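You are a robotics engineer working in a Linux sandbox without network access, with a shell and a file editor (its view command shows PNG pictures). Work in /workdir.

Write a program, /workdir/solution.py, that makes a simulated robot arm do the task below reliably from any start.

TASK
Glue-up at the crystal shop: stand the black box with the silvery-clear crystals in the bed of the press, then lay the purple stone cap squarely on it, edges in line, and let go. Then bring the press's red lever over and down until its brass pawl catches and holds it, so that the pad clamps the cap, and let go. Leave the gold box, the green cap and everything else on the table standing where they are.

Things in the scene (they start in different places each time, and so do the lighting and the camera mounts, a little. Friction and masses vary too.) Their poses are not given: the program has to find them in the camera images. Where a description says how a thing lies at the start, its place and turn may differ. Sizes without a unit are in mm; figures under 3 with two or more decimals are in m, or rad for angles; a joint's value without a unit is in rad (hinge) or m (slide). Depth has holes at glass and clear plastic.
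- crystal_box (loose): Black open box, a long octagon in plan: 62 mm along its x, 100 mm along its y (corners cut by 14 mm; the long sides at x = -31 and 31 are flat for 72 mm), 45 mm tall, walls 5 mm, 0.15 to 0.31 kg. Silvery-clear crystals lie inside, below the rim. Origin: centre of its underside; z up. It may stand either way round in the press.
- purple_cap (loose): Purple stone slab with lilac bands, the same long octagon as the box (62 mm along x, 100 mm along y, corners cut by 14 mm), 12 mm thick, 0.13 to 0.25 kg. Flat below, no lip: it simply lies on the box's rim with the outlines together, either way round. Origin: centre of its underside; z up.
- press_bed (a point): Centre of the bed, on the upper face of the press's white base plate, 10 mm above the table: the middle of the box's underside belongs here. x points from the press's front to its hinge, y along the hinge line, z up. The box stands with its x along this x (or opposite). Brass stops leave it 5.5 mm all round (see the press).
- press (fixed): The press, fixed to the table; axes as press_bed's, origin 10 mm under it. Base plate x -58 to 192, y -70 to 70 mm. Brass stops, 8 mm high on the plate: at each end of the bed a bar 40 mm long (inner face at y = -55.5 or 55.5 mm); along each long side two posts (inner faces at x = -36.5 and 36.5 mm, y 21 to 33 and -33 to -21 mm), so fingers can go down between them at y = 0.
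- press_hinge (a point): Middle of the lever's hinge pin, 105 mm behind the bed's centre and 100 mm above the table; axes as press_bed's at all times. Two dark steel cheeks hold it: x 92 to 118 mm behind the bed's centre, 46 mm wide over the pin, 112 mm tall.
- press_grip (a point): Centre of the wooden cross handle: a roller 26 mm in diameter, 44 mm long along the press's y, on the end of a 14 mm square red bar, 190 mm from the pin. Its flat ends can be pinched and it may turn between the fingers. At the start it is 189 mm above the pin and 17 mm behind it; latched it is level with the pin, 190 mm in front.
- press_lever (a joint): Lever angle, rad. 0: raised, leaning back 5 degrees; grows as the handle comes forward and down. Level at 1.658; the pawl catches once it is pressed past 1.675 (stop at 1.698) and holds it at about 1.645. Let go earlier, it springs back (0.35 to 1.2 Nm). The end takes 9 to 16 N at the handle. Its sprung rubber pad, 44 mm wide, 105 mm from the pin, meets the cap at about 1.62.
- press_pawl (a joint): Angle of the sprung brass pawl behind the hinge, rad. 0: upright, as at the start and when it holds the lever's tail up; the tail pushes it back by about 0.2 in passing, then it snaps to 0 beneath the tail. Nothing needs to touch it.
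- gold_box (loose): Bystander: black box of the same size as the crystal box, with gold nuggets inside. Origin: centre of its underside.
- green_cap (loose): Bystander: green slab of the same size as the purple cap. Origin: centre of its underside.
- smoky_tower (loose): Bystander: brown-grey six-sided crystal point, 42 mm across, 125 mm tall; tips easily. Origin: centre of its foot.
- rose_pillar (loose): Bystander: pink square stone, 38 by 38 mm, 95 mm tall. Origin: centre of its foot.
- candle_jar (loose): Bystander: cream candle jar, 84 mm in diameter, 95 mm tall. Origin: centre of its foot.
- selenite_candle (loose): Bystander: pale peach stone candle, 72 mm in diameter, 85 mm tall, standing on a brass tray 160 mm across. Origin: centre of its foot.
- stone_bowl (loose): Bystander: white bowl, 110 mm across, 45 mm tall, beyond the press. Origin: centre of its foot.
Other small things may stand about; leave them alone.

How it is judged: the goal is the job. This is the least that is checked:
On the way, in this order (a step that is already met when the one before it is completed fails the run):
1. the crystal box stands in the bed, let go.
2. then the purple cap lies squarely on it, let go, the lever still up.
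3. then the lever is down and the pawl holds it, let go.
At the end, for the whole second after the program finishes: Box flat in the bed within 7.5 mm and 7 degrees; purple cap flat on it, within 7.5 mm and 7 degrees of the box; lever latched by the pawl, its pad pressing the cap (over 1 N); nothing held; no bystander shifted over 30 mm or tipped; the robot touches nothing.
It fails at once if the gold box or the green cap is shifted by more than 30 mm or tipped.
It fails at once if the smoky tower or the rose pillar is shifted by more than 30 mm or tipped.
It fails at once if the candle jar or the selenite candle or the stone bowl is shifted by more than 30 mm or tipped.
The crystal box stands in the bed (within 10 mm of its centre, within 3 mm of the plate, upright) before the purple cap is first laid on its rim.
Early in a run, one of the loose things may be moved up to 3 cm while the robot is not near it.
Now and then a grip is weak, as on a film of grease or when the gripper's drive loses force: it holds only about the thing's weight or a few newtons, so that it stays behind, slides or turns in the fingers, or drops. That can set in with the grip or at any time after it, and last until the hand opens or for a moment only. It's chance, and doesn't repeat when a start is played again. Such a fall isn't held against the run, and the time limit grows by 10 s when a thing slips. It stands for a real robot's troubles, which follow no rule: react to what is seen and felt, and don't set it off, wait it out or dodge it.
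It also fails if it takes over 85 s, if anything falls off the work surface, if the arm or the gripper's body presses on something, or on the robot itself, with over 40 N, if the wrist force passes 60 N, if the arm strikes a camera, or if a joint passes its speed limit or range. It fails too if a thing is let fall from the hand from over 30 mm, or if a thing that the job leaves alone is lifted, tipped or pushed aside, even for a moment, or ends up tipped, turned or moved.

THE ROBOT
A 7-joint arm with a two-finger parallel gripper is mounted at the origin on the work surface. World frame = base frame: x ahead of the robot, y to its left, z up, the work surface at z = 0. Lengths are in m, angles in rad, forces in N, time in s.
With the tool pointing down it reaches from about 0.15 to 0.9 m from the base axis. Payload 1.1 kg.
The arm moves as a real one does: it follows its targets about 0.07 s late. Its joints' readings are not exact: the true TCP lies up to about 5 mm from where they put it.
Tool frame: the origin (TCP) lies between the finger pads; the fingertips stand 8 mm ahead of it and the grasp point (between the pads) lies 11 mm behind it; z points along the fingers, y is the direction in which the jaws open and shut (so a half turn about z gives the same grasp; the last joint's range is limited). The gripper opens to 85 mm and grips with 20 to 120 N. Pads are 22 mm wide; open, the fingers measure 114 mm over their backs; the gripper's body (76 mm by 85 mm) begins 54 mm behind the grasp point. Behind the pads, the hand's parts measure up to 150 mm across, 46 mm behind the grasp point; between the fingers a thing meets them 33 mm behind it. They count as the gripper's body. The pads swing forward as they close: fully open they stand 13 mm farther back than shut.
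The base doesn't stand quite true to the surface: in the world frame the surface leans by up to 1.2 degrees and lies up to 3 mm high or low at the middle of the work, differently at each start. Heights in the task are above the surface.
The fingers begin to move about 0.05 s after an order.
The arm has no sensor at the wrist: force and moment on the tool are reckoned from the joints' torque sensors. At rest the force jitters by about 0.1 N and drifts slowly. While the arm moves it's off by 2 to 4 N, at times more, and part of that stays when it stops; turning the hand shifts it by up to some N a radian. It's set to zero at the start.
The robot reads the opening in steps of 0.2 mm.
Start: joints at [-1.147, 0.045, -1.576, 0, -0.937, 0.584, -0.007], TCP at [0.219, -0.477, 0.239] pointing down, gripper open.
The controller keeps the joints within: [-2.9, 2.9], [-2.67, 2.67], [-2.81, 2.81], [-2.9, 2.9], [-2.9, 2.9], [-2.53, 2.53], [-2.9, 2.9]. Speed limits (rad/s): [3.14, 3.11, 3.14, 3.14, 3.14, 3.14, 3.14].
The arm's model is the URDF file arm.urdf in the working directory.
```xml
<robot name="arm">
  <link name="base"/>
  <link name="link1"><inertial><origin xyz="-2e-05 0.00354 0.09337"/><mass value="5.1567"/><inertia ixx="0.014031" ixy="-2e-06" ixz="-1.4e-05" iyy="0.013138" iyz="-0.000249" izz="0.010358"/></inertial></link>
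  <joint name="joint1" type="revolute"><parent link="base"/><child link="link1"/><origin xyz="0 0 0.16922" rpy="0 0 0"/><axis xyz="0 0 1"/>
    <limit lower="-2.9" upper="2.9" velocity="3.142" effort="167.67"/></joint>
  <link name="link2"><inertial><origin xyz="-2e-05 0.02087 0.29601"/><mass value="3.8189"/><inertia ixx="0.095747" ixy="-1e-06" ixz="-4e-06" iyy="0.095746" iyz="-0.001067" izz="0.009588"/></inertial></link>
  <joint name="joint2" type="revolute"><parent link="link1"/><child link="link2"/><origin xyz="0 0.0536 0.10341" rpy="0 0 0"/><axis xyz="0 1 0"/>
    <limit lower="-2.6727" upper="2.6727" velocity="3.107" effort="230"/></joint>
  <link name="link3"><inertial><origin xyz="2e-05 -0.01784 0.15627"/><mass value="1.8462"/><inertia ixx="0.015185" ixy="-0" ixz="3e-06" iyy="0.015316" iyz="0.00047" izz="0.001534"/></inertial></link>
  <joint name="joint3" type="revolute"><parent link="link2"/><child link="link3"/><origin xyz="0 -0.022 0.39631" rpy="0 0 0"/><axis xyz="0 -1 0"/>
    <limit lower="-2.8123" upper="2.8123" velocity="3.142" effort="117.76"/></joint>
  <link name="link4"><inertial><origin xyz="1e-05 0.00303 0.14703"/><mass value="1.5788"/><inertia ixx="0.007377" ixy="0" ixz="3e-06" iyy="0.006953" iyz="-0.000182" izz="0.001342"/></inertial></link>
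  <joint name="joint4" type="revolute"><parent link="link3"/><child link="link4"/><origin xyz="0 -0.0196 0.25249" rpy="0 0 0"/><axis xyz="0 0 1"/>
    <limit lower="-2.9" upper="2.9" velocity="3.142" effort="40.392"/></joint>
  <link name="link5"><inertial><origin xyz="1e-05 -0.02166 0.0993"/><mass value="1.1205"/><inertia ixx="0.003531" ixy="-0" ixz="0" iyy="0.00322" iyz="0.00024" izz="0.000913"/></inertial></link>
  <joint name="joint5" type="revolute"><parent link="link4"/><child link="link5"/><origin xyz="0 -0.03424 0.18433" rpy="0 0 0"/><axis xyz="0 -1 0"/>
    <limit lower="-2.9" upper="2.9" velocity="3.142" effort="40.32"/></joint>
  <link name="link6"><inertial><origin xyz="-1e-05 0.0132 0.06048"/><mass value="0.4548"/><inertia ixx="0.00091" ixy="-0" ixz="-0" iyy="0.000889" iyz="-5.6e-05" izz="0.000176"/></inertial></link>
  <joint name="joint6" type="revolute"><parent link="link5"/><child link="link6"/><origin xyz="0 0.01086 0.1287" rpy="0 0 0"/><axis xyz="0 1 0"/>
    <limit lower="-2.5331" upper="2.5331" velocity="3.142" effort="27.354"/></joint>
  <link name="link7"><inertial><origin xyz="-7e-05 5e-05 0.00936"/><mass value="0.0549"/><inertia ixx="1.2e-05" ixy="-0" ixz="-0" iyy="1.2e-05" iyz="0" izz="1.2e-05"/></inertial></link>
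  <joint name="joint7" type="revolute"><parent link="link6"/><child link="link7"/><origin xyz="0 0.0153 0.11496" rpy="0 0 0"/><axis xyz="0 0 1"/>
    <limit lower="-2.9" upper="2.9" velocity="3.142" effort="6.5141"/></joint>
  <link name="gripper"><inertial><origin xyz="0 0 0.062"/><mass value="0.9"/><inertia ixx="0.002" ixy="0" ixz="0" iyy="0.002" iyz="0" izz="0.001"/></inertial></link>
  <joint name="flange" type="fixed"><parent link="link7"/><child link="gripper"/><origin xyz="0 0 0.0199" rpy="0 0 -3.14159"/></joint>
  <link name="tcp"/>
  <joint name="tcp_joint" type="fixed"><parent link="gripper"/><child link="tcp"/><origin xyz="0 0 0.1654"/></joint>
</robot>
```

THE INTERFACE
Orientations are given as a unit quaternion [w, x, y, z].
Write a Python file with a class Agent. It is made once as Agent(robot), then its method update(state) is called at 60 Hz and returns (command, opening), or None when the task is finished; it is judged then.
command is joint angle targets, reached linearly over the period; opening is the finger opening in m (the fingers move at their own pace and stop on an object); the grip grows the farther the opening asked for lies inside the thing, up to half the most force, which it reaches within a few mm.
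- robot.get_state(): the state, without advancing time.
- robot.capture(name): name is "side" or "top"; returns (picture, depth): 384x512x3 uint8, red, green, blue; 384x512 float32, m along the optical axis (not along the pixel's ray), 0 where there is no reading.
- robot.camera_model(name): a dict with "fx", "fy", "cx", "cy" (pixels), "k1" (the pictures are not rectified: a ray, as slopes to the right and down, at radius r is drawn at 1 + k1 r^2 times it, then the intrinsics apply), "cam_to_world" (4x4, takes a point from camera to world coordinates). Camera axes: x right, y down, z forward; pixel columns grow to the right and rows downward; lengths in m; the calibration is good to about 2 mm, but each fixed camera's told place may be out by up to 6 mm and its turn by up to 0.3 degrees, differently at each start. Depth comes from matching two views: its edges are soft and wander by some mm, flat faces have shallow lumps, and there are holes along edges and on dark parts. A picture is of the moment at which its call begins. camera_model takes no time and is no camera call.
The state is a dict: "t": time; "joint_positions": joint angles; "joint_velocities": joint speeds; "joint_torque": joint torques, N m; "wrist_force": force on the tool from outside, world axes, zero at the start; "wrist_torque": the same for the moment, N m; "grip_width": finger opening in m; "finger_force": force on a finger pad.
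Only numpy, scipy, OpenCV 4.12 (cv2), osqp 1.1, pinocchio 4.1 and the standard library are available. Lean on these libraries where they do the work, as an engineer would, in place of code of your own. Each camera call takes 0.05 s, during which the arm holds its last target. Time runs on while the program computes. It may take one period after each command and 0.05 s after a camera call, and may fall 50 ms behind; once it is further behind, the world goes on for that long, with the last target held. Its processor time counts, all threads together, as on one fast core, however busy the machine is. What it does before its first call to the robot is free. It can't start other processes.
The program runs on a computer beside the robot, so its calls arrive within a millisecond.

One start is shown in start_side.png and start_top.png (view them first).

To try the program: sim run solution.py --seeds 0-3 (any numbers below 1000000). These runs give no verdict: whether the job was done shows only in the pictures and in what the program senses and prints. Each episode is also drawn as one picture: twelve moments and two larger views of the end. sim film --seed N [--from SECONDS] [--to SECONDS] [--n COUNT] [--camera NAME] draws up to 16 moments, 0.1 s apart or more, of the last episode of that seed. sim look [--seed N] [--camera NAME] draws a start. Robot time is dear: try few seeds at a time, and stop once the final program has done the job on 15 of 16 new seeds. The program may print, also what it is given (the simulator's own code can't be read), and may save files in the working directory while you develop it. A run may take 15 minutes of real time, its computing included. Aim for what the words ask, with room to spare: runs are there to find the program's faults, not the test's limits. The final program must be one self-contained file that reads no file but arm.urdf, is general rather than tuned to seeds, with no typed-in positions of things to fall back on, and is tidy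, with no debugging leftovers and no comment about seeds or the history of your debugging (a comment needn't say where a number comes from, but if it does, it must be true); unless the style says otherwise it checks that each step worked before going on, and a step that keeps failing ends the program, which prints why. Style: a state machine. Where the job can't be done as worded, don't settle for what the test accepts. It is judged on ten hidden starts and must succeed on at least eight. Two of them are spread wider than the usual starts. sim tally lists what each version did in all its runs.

View /workdir/start_side.png

View /workdir/start_top.png

```bash
cd /workdir; ls -la; sim --help; sim run --help; sim look --help; sim film --help; nproc; python3 -V
```

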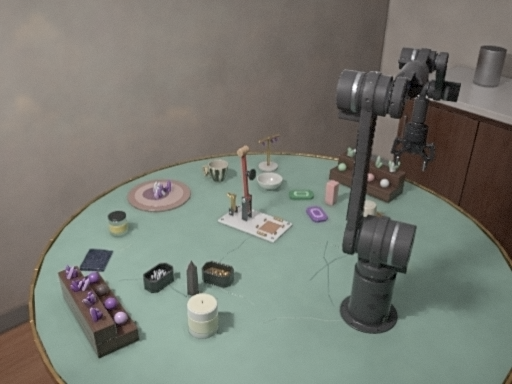

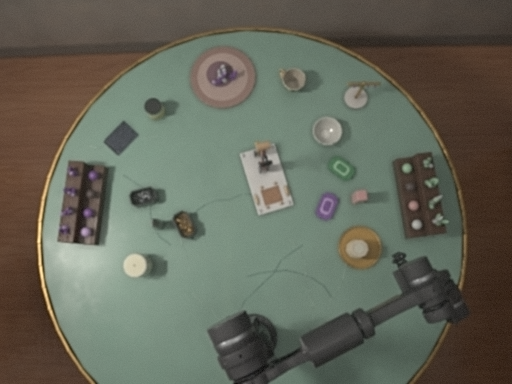

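```text
total 524
drwxr-xr-x  3 agent agent   4096 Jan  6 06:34 .
drwxr-xr-x 23 root  root    4096 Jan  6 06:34 ..
-rw-r--r--  1 agent agent   3468 Jan  1  1970 arm.urdf
drwxr-xr-x  2 agent agent   4096 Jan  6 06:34 pics
-rw-r--r--  1 agent agent 256785 Jan  1  1970 start_side.png
-rw-r--r--  1 agent agent 261966 Jan  1  1970 start_top.png
usage: sim [-h] {run,look,film,tally} ...

positional arguments:
  {run,look,film,tally}

options:
  -h, --help            show this help message and exit
usage: sim run [-h] [--seeds SEEDS] [--film] program

positional arguments:
  program

options:
  -h, --help     show this help message and exit
  --seeds SEEDS
  --film
usage: sim look [-h] [--seed SEED] [--camera CAMERA]

options:
  -h, --help       show this help message and exit
  --seed SEED
  --camera CAMERA
usage: sim film [-h] [--seed SEED] [--from START] [--to STOP] [--n N]
                [--camera CAMERA]

options:
  -h, --help       show this help message and exit
  --seed SEED
  --from START
  --to STOP
  --n N
  --camera CAMERA
4
Python 3.13.15
```

```bash
cd /workdir; mkdir -p data; cat > grab.py <<'E'
import numpy as np, pickle, time, os
class Agent:
    def __init__(s, robot):
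        s.r=robot
    def update(s, st):
        d={'st':st}
        for n in('side','top'):
            d[n]=[s.r.capture(n) for i in range(6)]
            d[n+'_m']=s.r.camera_model(n)
        i=len(os.listdir('data'))
        pickle.dump(d,open(f'data/g{i}.pkl','wb'))
        print(i,st,d['side_m'],d['top_m'])
        return None
E
sim run grab.py --seeds 0-5; ls pics data; sim tally
```

```text
seed 0: ran (1.9 s)
  peaks (forces smoothed over 0.04 s; joint_speed as a share of its limit): {'wrist_N': 0.02, 'joint_speed': 0.0}
  printed:
    3 {'t': 0.0, 'joint_positions': array([-1.14749818e+00,  4.51973958e-02, -1.57653929e+00,  7.90711641e-05,
           -9.36935357e-01,  5.84400410e-01, -7.49783228e-03]), 'joint_velocities': array([-1.08309852e-03, -5.14425357e-04, -9.55328941e-04, -4.20822158e-05,
            2.62475128e-04,  1.47726289e-03,  2.64475532e-04]), 'joint_torque': array([-1.54234543e-01, -2.92686200e+01,  2.14675331e+01, -7.07249897e-01,
            1.58539639e+00, -1.82780318e-02,  2.98474605e-02]), 'wrist_force': array([0., 0., 0.]), 'wrist_torque': array([-0.00152335, -0.00098536, -0.00229136]), 'finger_force': 0.0, 'grip_width': 0.085505} {'fx': 512.3357454777688, 'fy': 512.3357454777688, 'cx': 253.40171905086493, 'cy': 192.12210088454037, 'k1': -0.041134774005631654, 'cam_to_world': array([[-0.67058233, -0.36942881,  0.64330529, -0.61403358],
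           [-0.74180425,  0.32602116, -0.58603469,  1.01510848],
           [ 0.00676696, -0.8701911 , -0.49266789,  1.04097713],
           [ 0.        ,  0.        ,  0.        ,  1.        ]])} {'fx': 447.4597304333239, 'fy': 447.4597304333239, 'cx': 252.55379539315678, 'cy': 196.94758307624537, 'k1': -0.05373793295979567, 'cam_to_world': array([[-0.00731195, -0.98624825,  0.16510883,  0.27229104],
           [-0.99992147,  0.00889169,  0.00883076, -0.03006226],
           [-0.01017742, -0.16503129, -0.98623582,  1.64731981],
           [ 0.        ,  0.        ,  0.        ,  1.        ]])}
seed 1: ran (1.9 s)
  peaks (forces smoothed over 0.04 s; joint_speed as a share of its limit): {'wrist_N': 0.06, 'joint_speed': 0.0}
  printed:
    2 {'t': 0.0, 'joint_positions': array([-1.14750780e+00,  4.52014090e-02, -1.57651973e+00,  6.82658431e-05,
           -9.36933680e-01,  5.84402854e-01, -7.50060694e-03]), 'joint_velocities': array([-7.22803455e-04,  9.93365348e-05,  1.12591688e-03,  9.65479943e-04,
            1.54717536e-03,  1.60568865e-03,  6.73502410e-04]), 'joint_torque': array([ 3.21865651e-01, -2.93979460e+01,  2.69030465e+01, -5.83137605e-01,
            1.59498239e+00,  1.29328070e-03,  2.93541903e-02]), 'wrist_force': array([0., 0., 0.]), 'wrist_torque': array([ 0.00226113, -0.00517337,  0.00153059]), 'finger_force': 0.0, 'grip_width': 0.085505} {'fx': 512.3357454777688, 'fy': 512.3357454777688, 'cx': 253.40171905086493, 'cy': 192.12210088454037, 'k1': -0.041134774005631654, 'cam_to_world': array([[-0.68702415, -0.35885334,  0.63184025, -0.59743992],
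           [-0.72659835,  0.34795837, -0.59243549,  1.04210837],
           [-0.00725665, -0.86611157, -0.49979805,  1.05813286],
           [ 0.        ,  0.        ,  0.        ,  1.        ]])} {'fx': 447.4597304333239, 'fy': 447.4597304333239, 'cx': 252.55379539315678, 'cy': 196.94758307624537, 'k1': -0.05373793295979567, 'cam_to_world': array([[-1.99729666e-02, -9.87645637e-01,  1.55425791e-01,
             2.81844733e-01],
           [-9.99793453e-01,  2.03145168e-02,  6.09311427e-04,
             6.77042507e-04],
           [-3.75918363e-03, -1.55381519e-01, -9.87847383e-01,
             1.66969016e+00],
           [ 0.00000000e+00,  0.00000000e+00,  0.00000000e+00,
             1.00000000e+00]])}
seed 2: ran (1.9 s)
  peaks (forces smoothed over 0.04 s; joint_speed as a share of its limit): {'wrist_N': 0.07, 'joint_speed': 0.0}
  printed:
    1 {'t': 0.0, 'joint_positions': array([-1.14749234e+00,  4.51981172e-02, -1.57651928e+00,  8.11333271e-05,
           -9.36937338e-01,  5.84405660e-01, -7.49973380e-03]), 'joint_velocities': array([ 8.64578601e-04,  4.69727371e-04,  9.07674041e-04, -5.48831622e-04,
            6.98423000e-04, -5.81541110e-05,  2.47370773e-04]), 'joint_torque': array([-2.65543090e-01, -2.92335969e+01,  2.68838548e+01, -7.27613570e-01,
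            1.59685159e+00, -1.79323565e-02, -5.18656129e-03]), 'wrist_force': array([0., 0., 0.]), 'wrist_torque': array([ 0.00056946,  0.0029709 , -0.00161806]), 'finger_force': 0.0, 'grip_width': 0.085505} {'fx': 512.3357454777688, 'fy': 512.3357454777688, 'cx': 253.40171905086493, 'cy': 192.12210088454037, 'k1': -0.041134774005631654, 'cam_to_world': array([[-0.67545746, -0.36078284,  0.64311193, -0.62230115],
           [-0.7373455 ,  0.34095352, -0.58315718,  1.03007878],
           [-0.00887818, -0.86809356, -0.49632121,  1.0725516 ],
           [ 0.        ,  0.        ,  0.        ,  1.        ]])} {'fx': 447.4597304333239, 'fy': 447.4597304333239, 'cx': 252.55379539315678, 'cy': 196.94758307624537, 'k1': -0.05373793295979567, 'cam_to_world': array([[ 0.01438816, -0.98485687,  0.17277132,  0.25976458],
           [-0.99986549, -0.01553189, -0.00526978, -0.00737673],
           [ 0.00787344, -0.17267226, -0.98494787,  1.66976371],
           [ 0.        ,  0.        ,  0.        ,  1.        ]])}
seed 3: ran (1.9 s)
  peaks (forces smoothed over 0.04 s; joint_speed as a share of its limit): {'wrist_N': 0.03, 'joint_speed': 0.0}
  printed:
    0 {'t': 0.0, 'joint_positions': array([-1.14748855e+00,  4.52059028e-02, -1.57654177e+00,  8.65959489e-05,
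           -9.36928737e-01,  5.84398853e-01, -7.49940802e-03]), 'joint_velocities': array([ 6.10705504e-05,  5.74693183e-04,  4.62787563e-04, -4.01564643e-04,
           -2.85069257e-05, -5.84378159e-04,  1.91753408e-05]), 'joint_torque': array([-4.56636171e-01, -2.97274797e+01,  2.13826699e+01, -8.06160448e-01,
            1.53482011e+00,  2.77020928e-02,  3.61352903e-02]), 'wrist_force': array([0., 0., 0.]), 'wrist_torque': array([-0.00150488, -0.00209206, -0.00319912]), 'finger_force': 0.0, 'grip_width': 0.085505} {'fx': 512.3357454777688, 'fy': 512.3357454777688, 'cx': 253.40171905086493, 'cy': 192.12210088454037, 'k1': -0.041134774005631654, 'cam_to_world': array([[-0.68055788, -0.33249493,  0.65290741, -0.65505096],
           [-0.73267184,  0.31580673, -0.60287485,  1.04462502],
           [-0.00573972, -0.88865811, -0.45853443,  1.00795635],
           [ 0.        ,  0.        ,  0.        ,  1.        ]])} {'fx': 447.4597304333239, 'fy': 447.4597304333239, 'cx': 252.55379539315678, 'cy': 196.94758307624537, 'k1': -0.05373793295979567, 'cam_to_world': array([[ 0.02331263, -0.98602318,  0.16496912,  0.24554592],
           [-0.99968781, -0.02150832,  0.01271543, -0.01060215],
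           [-0.0089895 , -0.16521405, -0.98621677,  1.66473348],
           [ 0.        ,  0.        ,  0.        ,  1.        ]])}
seed 4: ran (1.9 s)
  peaks (forces smoothed over 0.04 s; joint_speed as a share of its limit): {'wrist_N': 0.02, 'joint_speed': 0.0}
  printed:
    5 {'t': 0.0, 'joint_positions': array([-1.14750595e+00,  4.52037385e-02, -1.57654030e+00,  7.20530024e-05,
           -9.36932311e-01,  5.84400423e-01, -7.50237405e-03]), 'joint_velocities': array([-5.57657189e-04, -5.32600991e-04, -3.12863008e-05,  2.73588570e-04,
           -1.73103761e-04, -1.85314750e-04, -2.04582540e-04]), 'joint_torque': array([ 2.63326602e-01, -2.96026969e+01,  2.13956912e+01, -6.30624576e-01,
            1.53956878e+00,  4.37246608e-02, -1.30227720e-02]), 'wrist_force': array([0., 0., 0.]), 'wrist_torque': array([ 0.0059421 , -0.00426787,  0.00638114]), 'finger_force': 0.0, 'grip_width': 0.085505} {'fx': 512.3357454777688, 'fy': 512.3357454777688, 'cx': 253.40171905086493, 'cy': 192.12210088454037, 'k1': -0.041134774005631654, 'cam_to_world': array([[-0.68443613, -0.37782207,  0.62353642, -0.58670709],
           [-0.72893595,  0.33805202, -0.59529255,  1.01756236],
           [ 0.01412692, -0.86195784, -0.5067831 ,  1.06779743],
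           [ 0.        ,  0.        ,  0.        ,  1.        ]])} {'fx': 447.4597304333239, 'fy': 447.4597304333239, 'cx': 252.55379539315678, 'cy': 196.94758307624537, 'k1': -0.05373793295979567, 'cam_to_world': array([[ 0.01175491, -0.98682195,  0.16138233,  0.27492098],
           [-0.99991015, -0.01056065,  0.00825597, -0.00835467],
           [-0.00644287, -0.16146488, -0.98685743,  1.67509385],
           [ 0.        ,  0.        ,  0.        ,  1.        ]])}
seed 5: ran (1.9 s)
  peaks (forces smoothed over 0.04 s; joint_speed as a share of its limit): {'wrist_N': 0.02, 'joint_speed': 0.0}
  printed:
    4 {'t': 0.0, 'joint_positions': array([-1.14749446e+00,  4.51938263e-02, -1.57654145e+00,  7.80051689e-05,
           -9.36937040e-01,  5.84403231e-01, -7.50248028e-03]), 'joint_velocities': array([-5.87451080e-04, -9.59143627e-04,  6.60119157e-04,  5.01844771e-05,
            5.52833661e-04, -8.22893672e-04, -7.96779709e-04]), 'joint_torque': array([ -0.20419516, -29.09565252,  21.49558832,  -0.76296204,
             1.59566646,  -0.03516567,   0.04305964]), 'wrist_force': array([0., 0., 0.]), 'wrist_torque': array([-0.00050218,  0.00134417,  0.00215471]), 'finger_force': 0.0, 'grip_width': 0.085505} {'fx': 512.3357454777688, 'fy': 512.3357454777688, 'cx': 253.40171905086493, 'cy': 192.12210088454037, 'k1': -0.041134774005631654, 'cam_to_world': array([[-0.68514632, -0.33378485,  0.64742737, -0.63140413],
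           [-0.72744187,  0.35924988, -0.58460914,  1.01952069],
           [-0.03745453, -0.87150857, -0.48894781,  1.06367365],
           [ 0.        ,  0.        ,  0.        ,  1.        ]])} {'fx': 447.4597304333239, 'fy': 447.4597304333239, 'cx': 252.55379539315678, 'cy': 196.94758307624537, 'k1': -0.05373793295979567, 'cam_to_world': array([[-0.01606999, -0.98667292,  0.16192067,  0.26478071],
           [-0.99985882,  0.01665285,  0.00224306, -0.01777835],
           [-0.00490961, -0.16186176, -0.98680123,  1.65609881],
           [ 0.        ,  0.        ,  0.        ,  1.        ]])}
6 run
data:
g0.pkl
g1.pkl
g2.pkl
g3.pkl
g4.pkl
g5.pkl

pics:
version 1, grab.py: 6 runs, on seeds 0-5; peak wrist force 0 N, highest fall 0 mm, largest shift of a thing to be left alone 0 mm
The program as it stands hasn't run.
```

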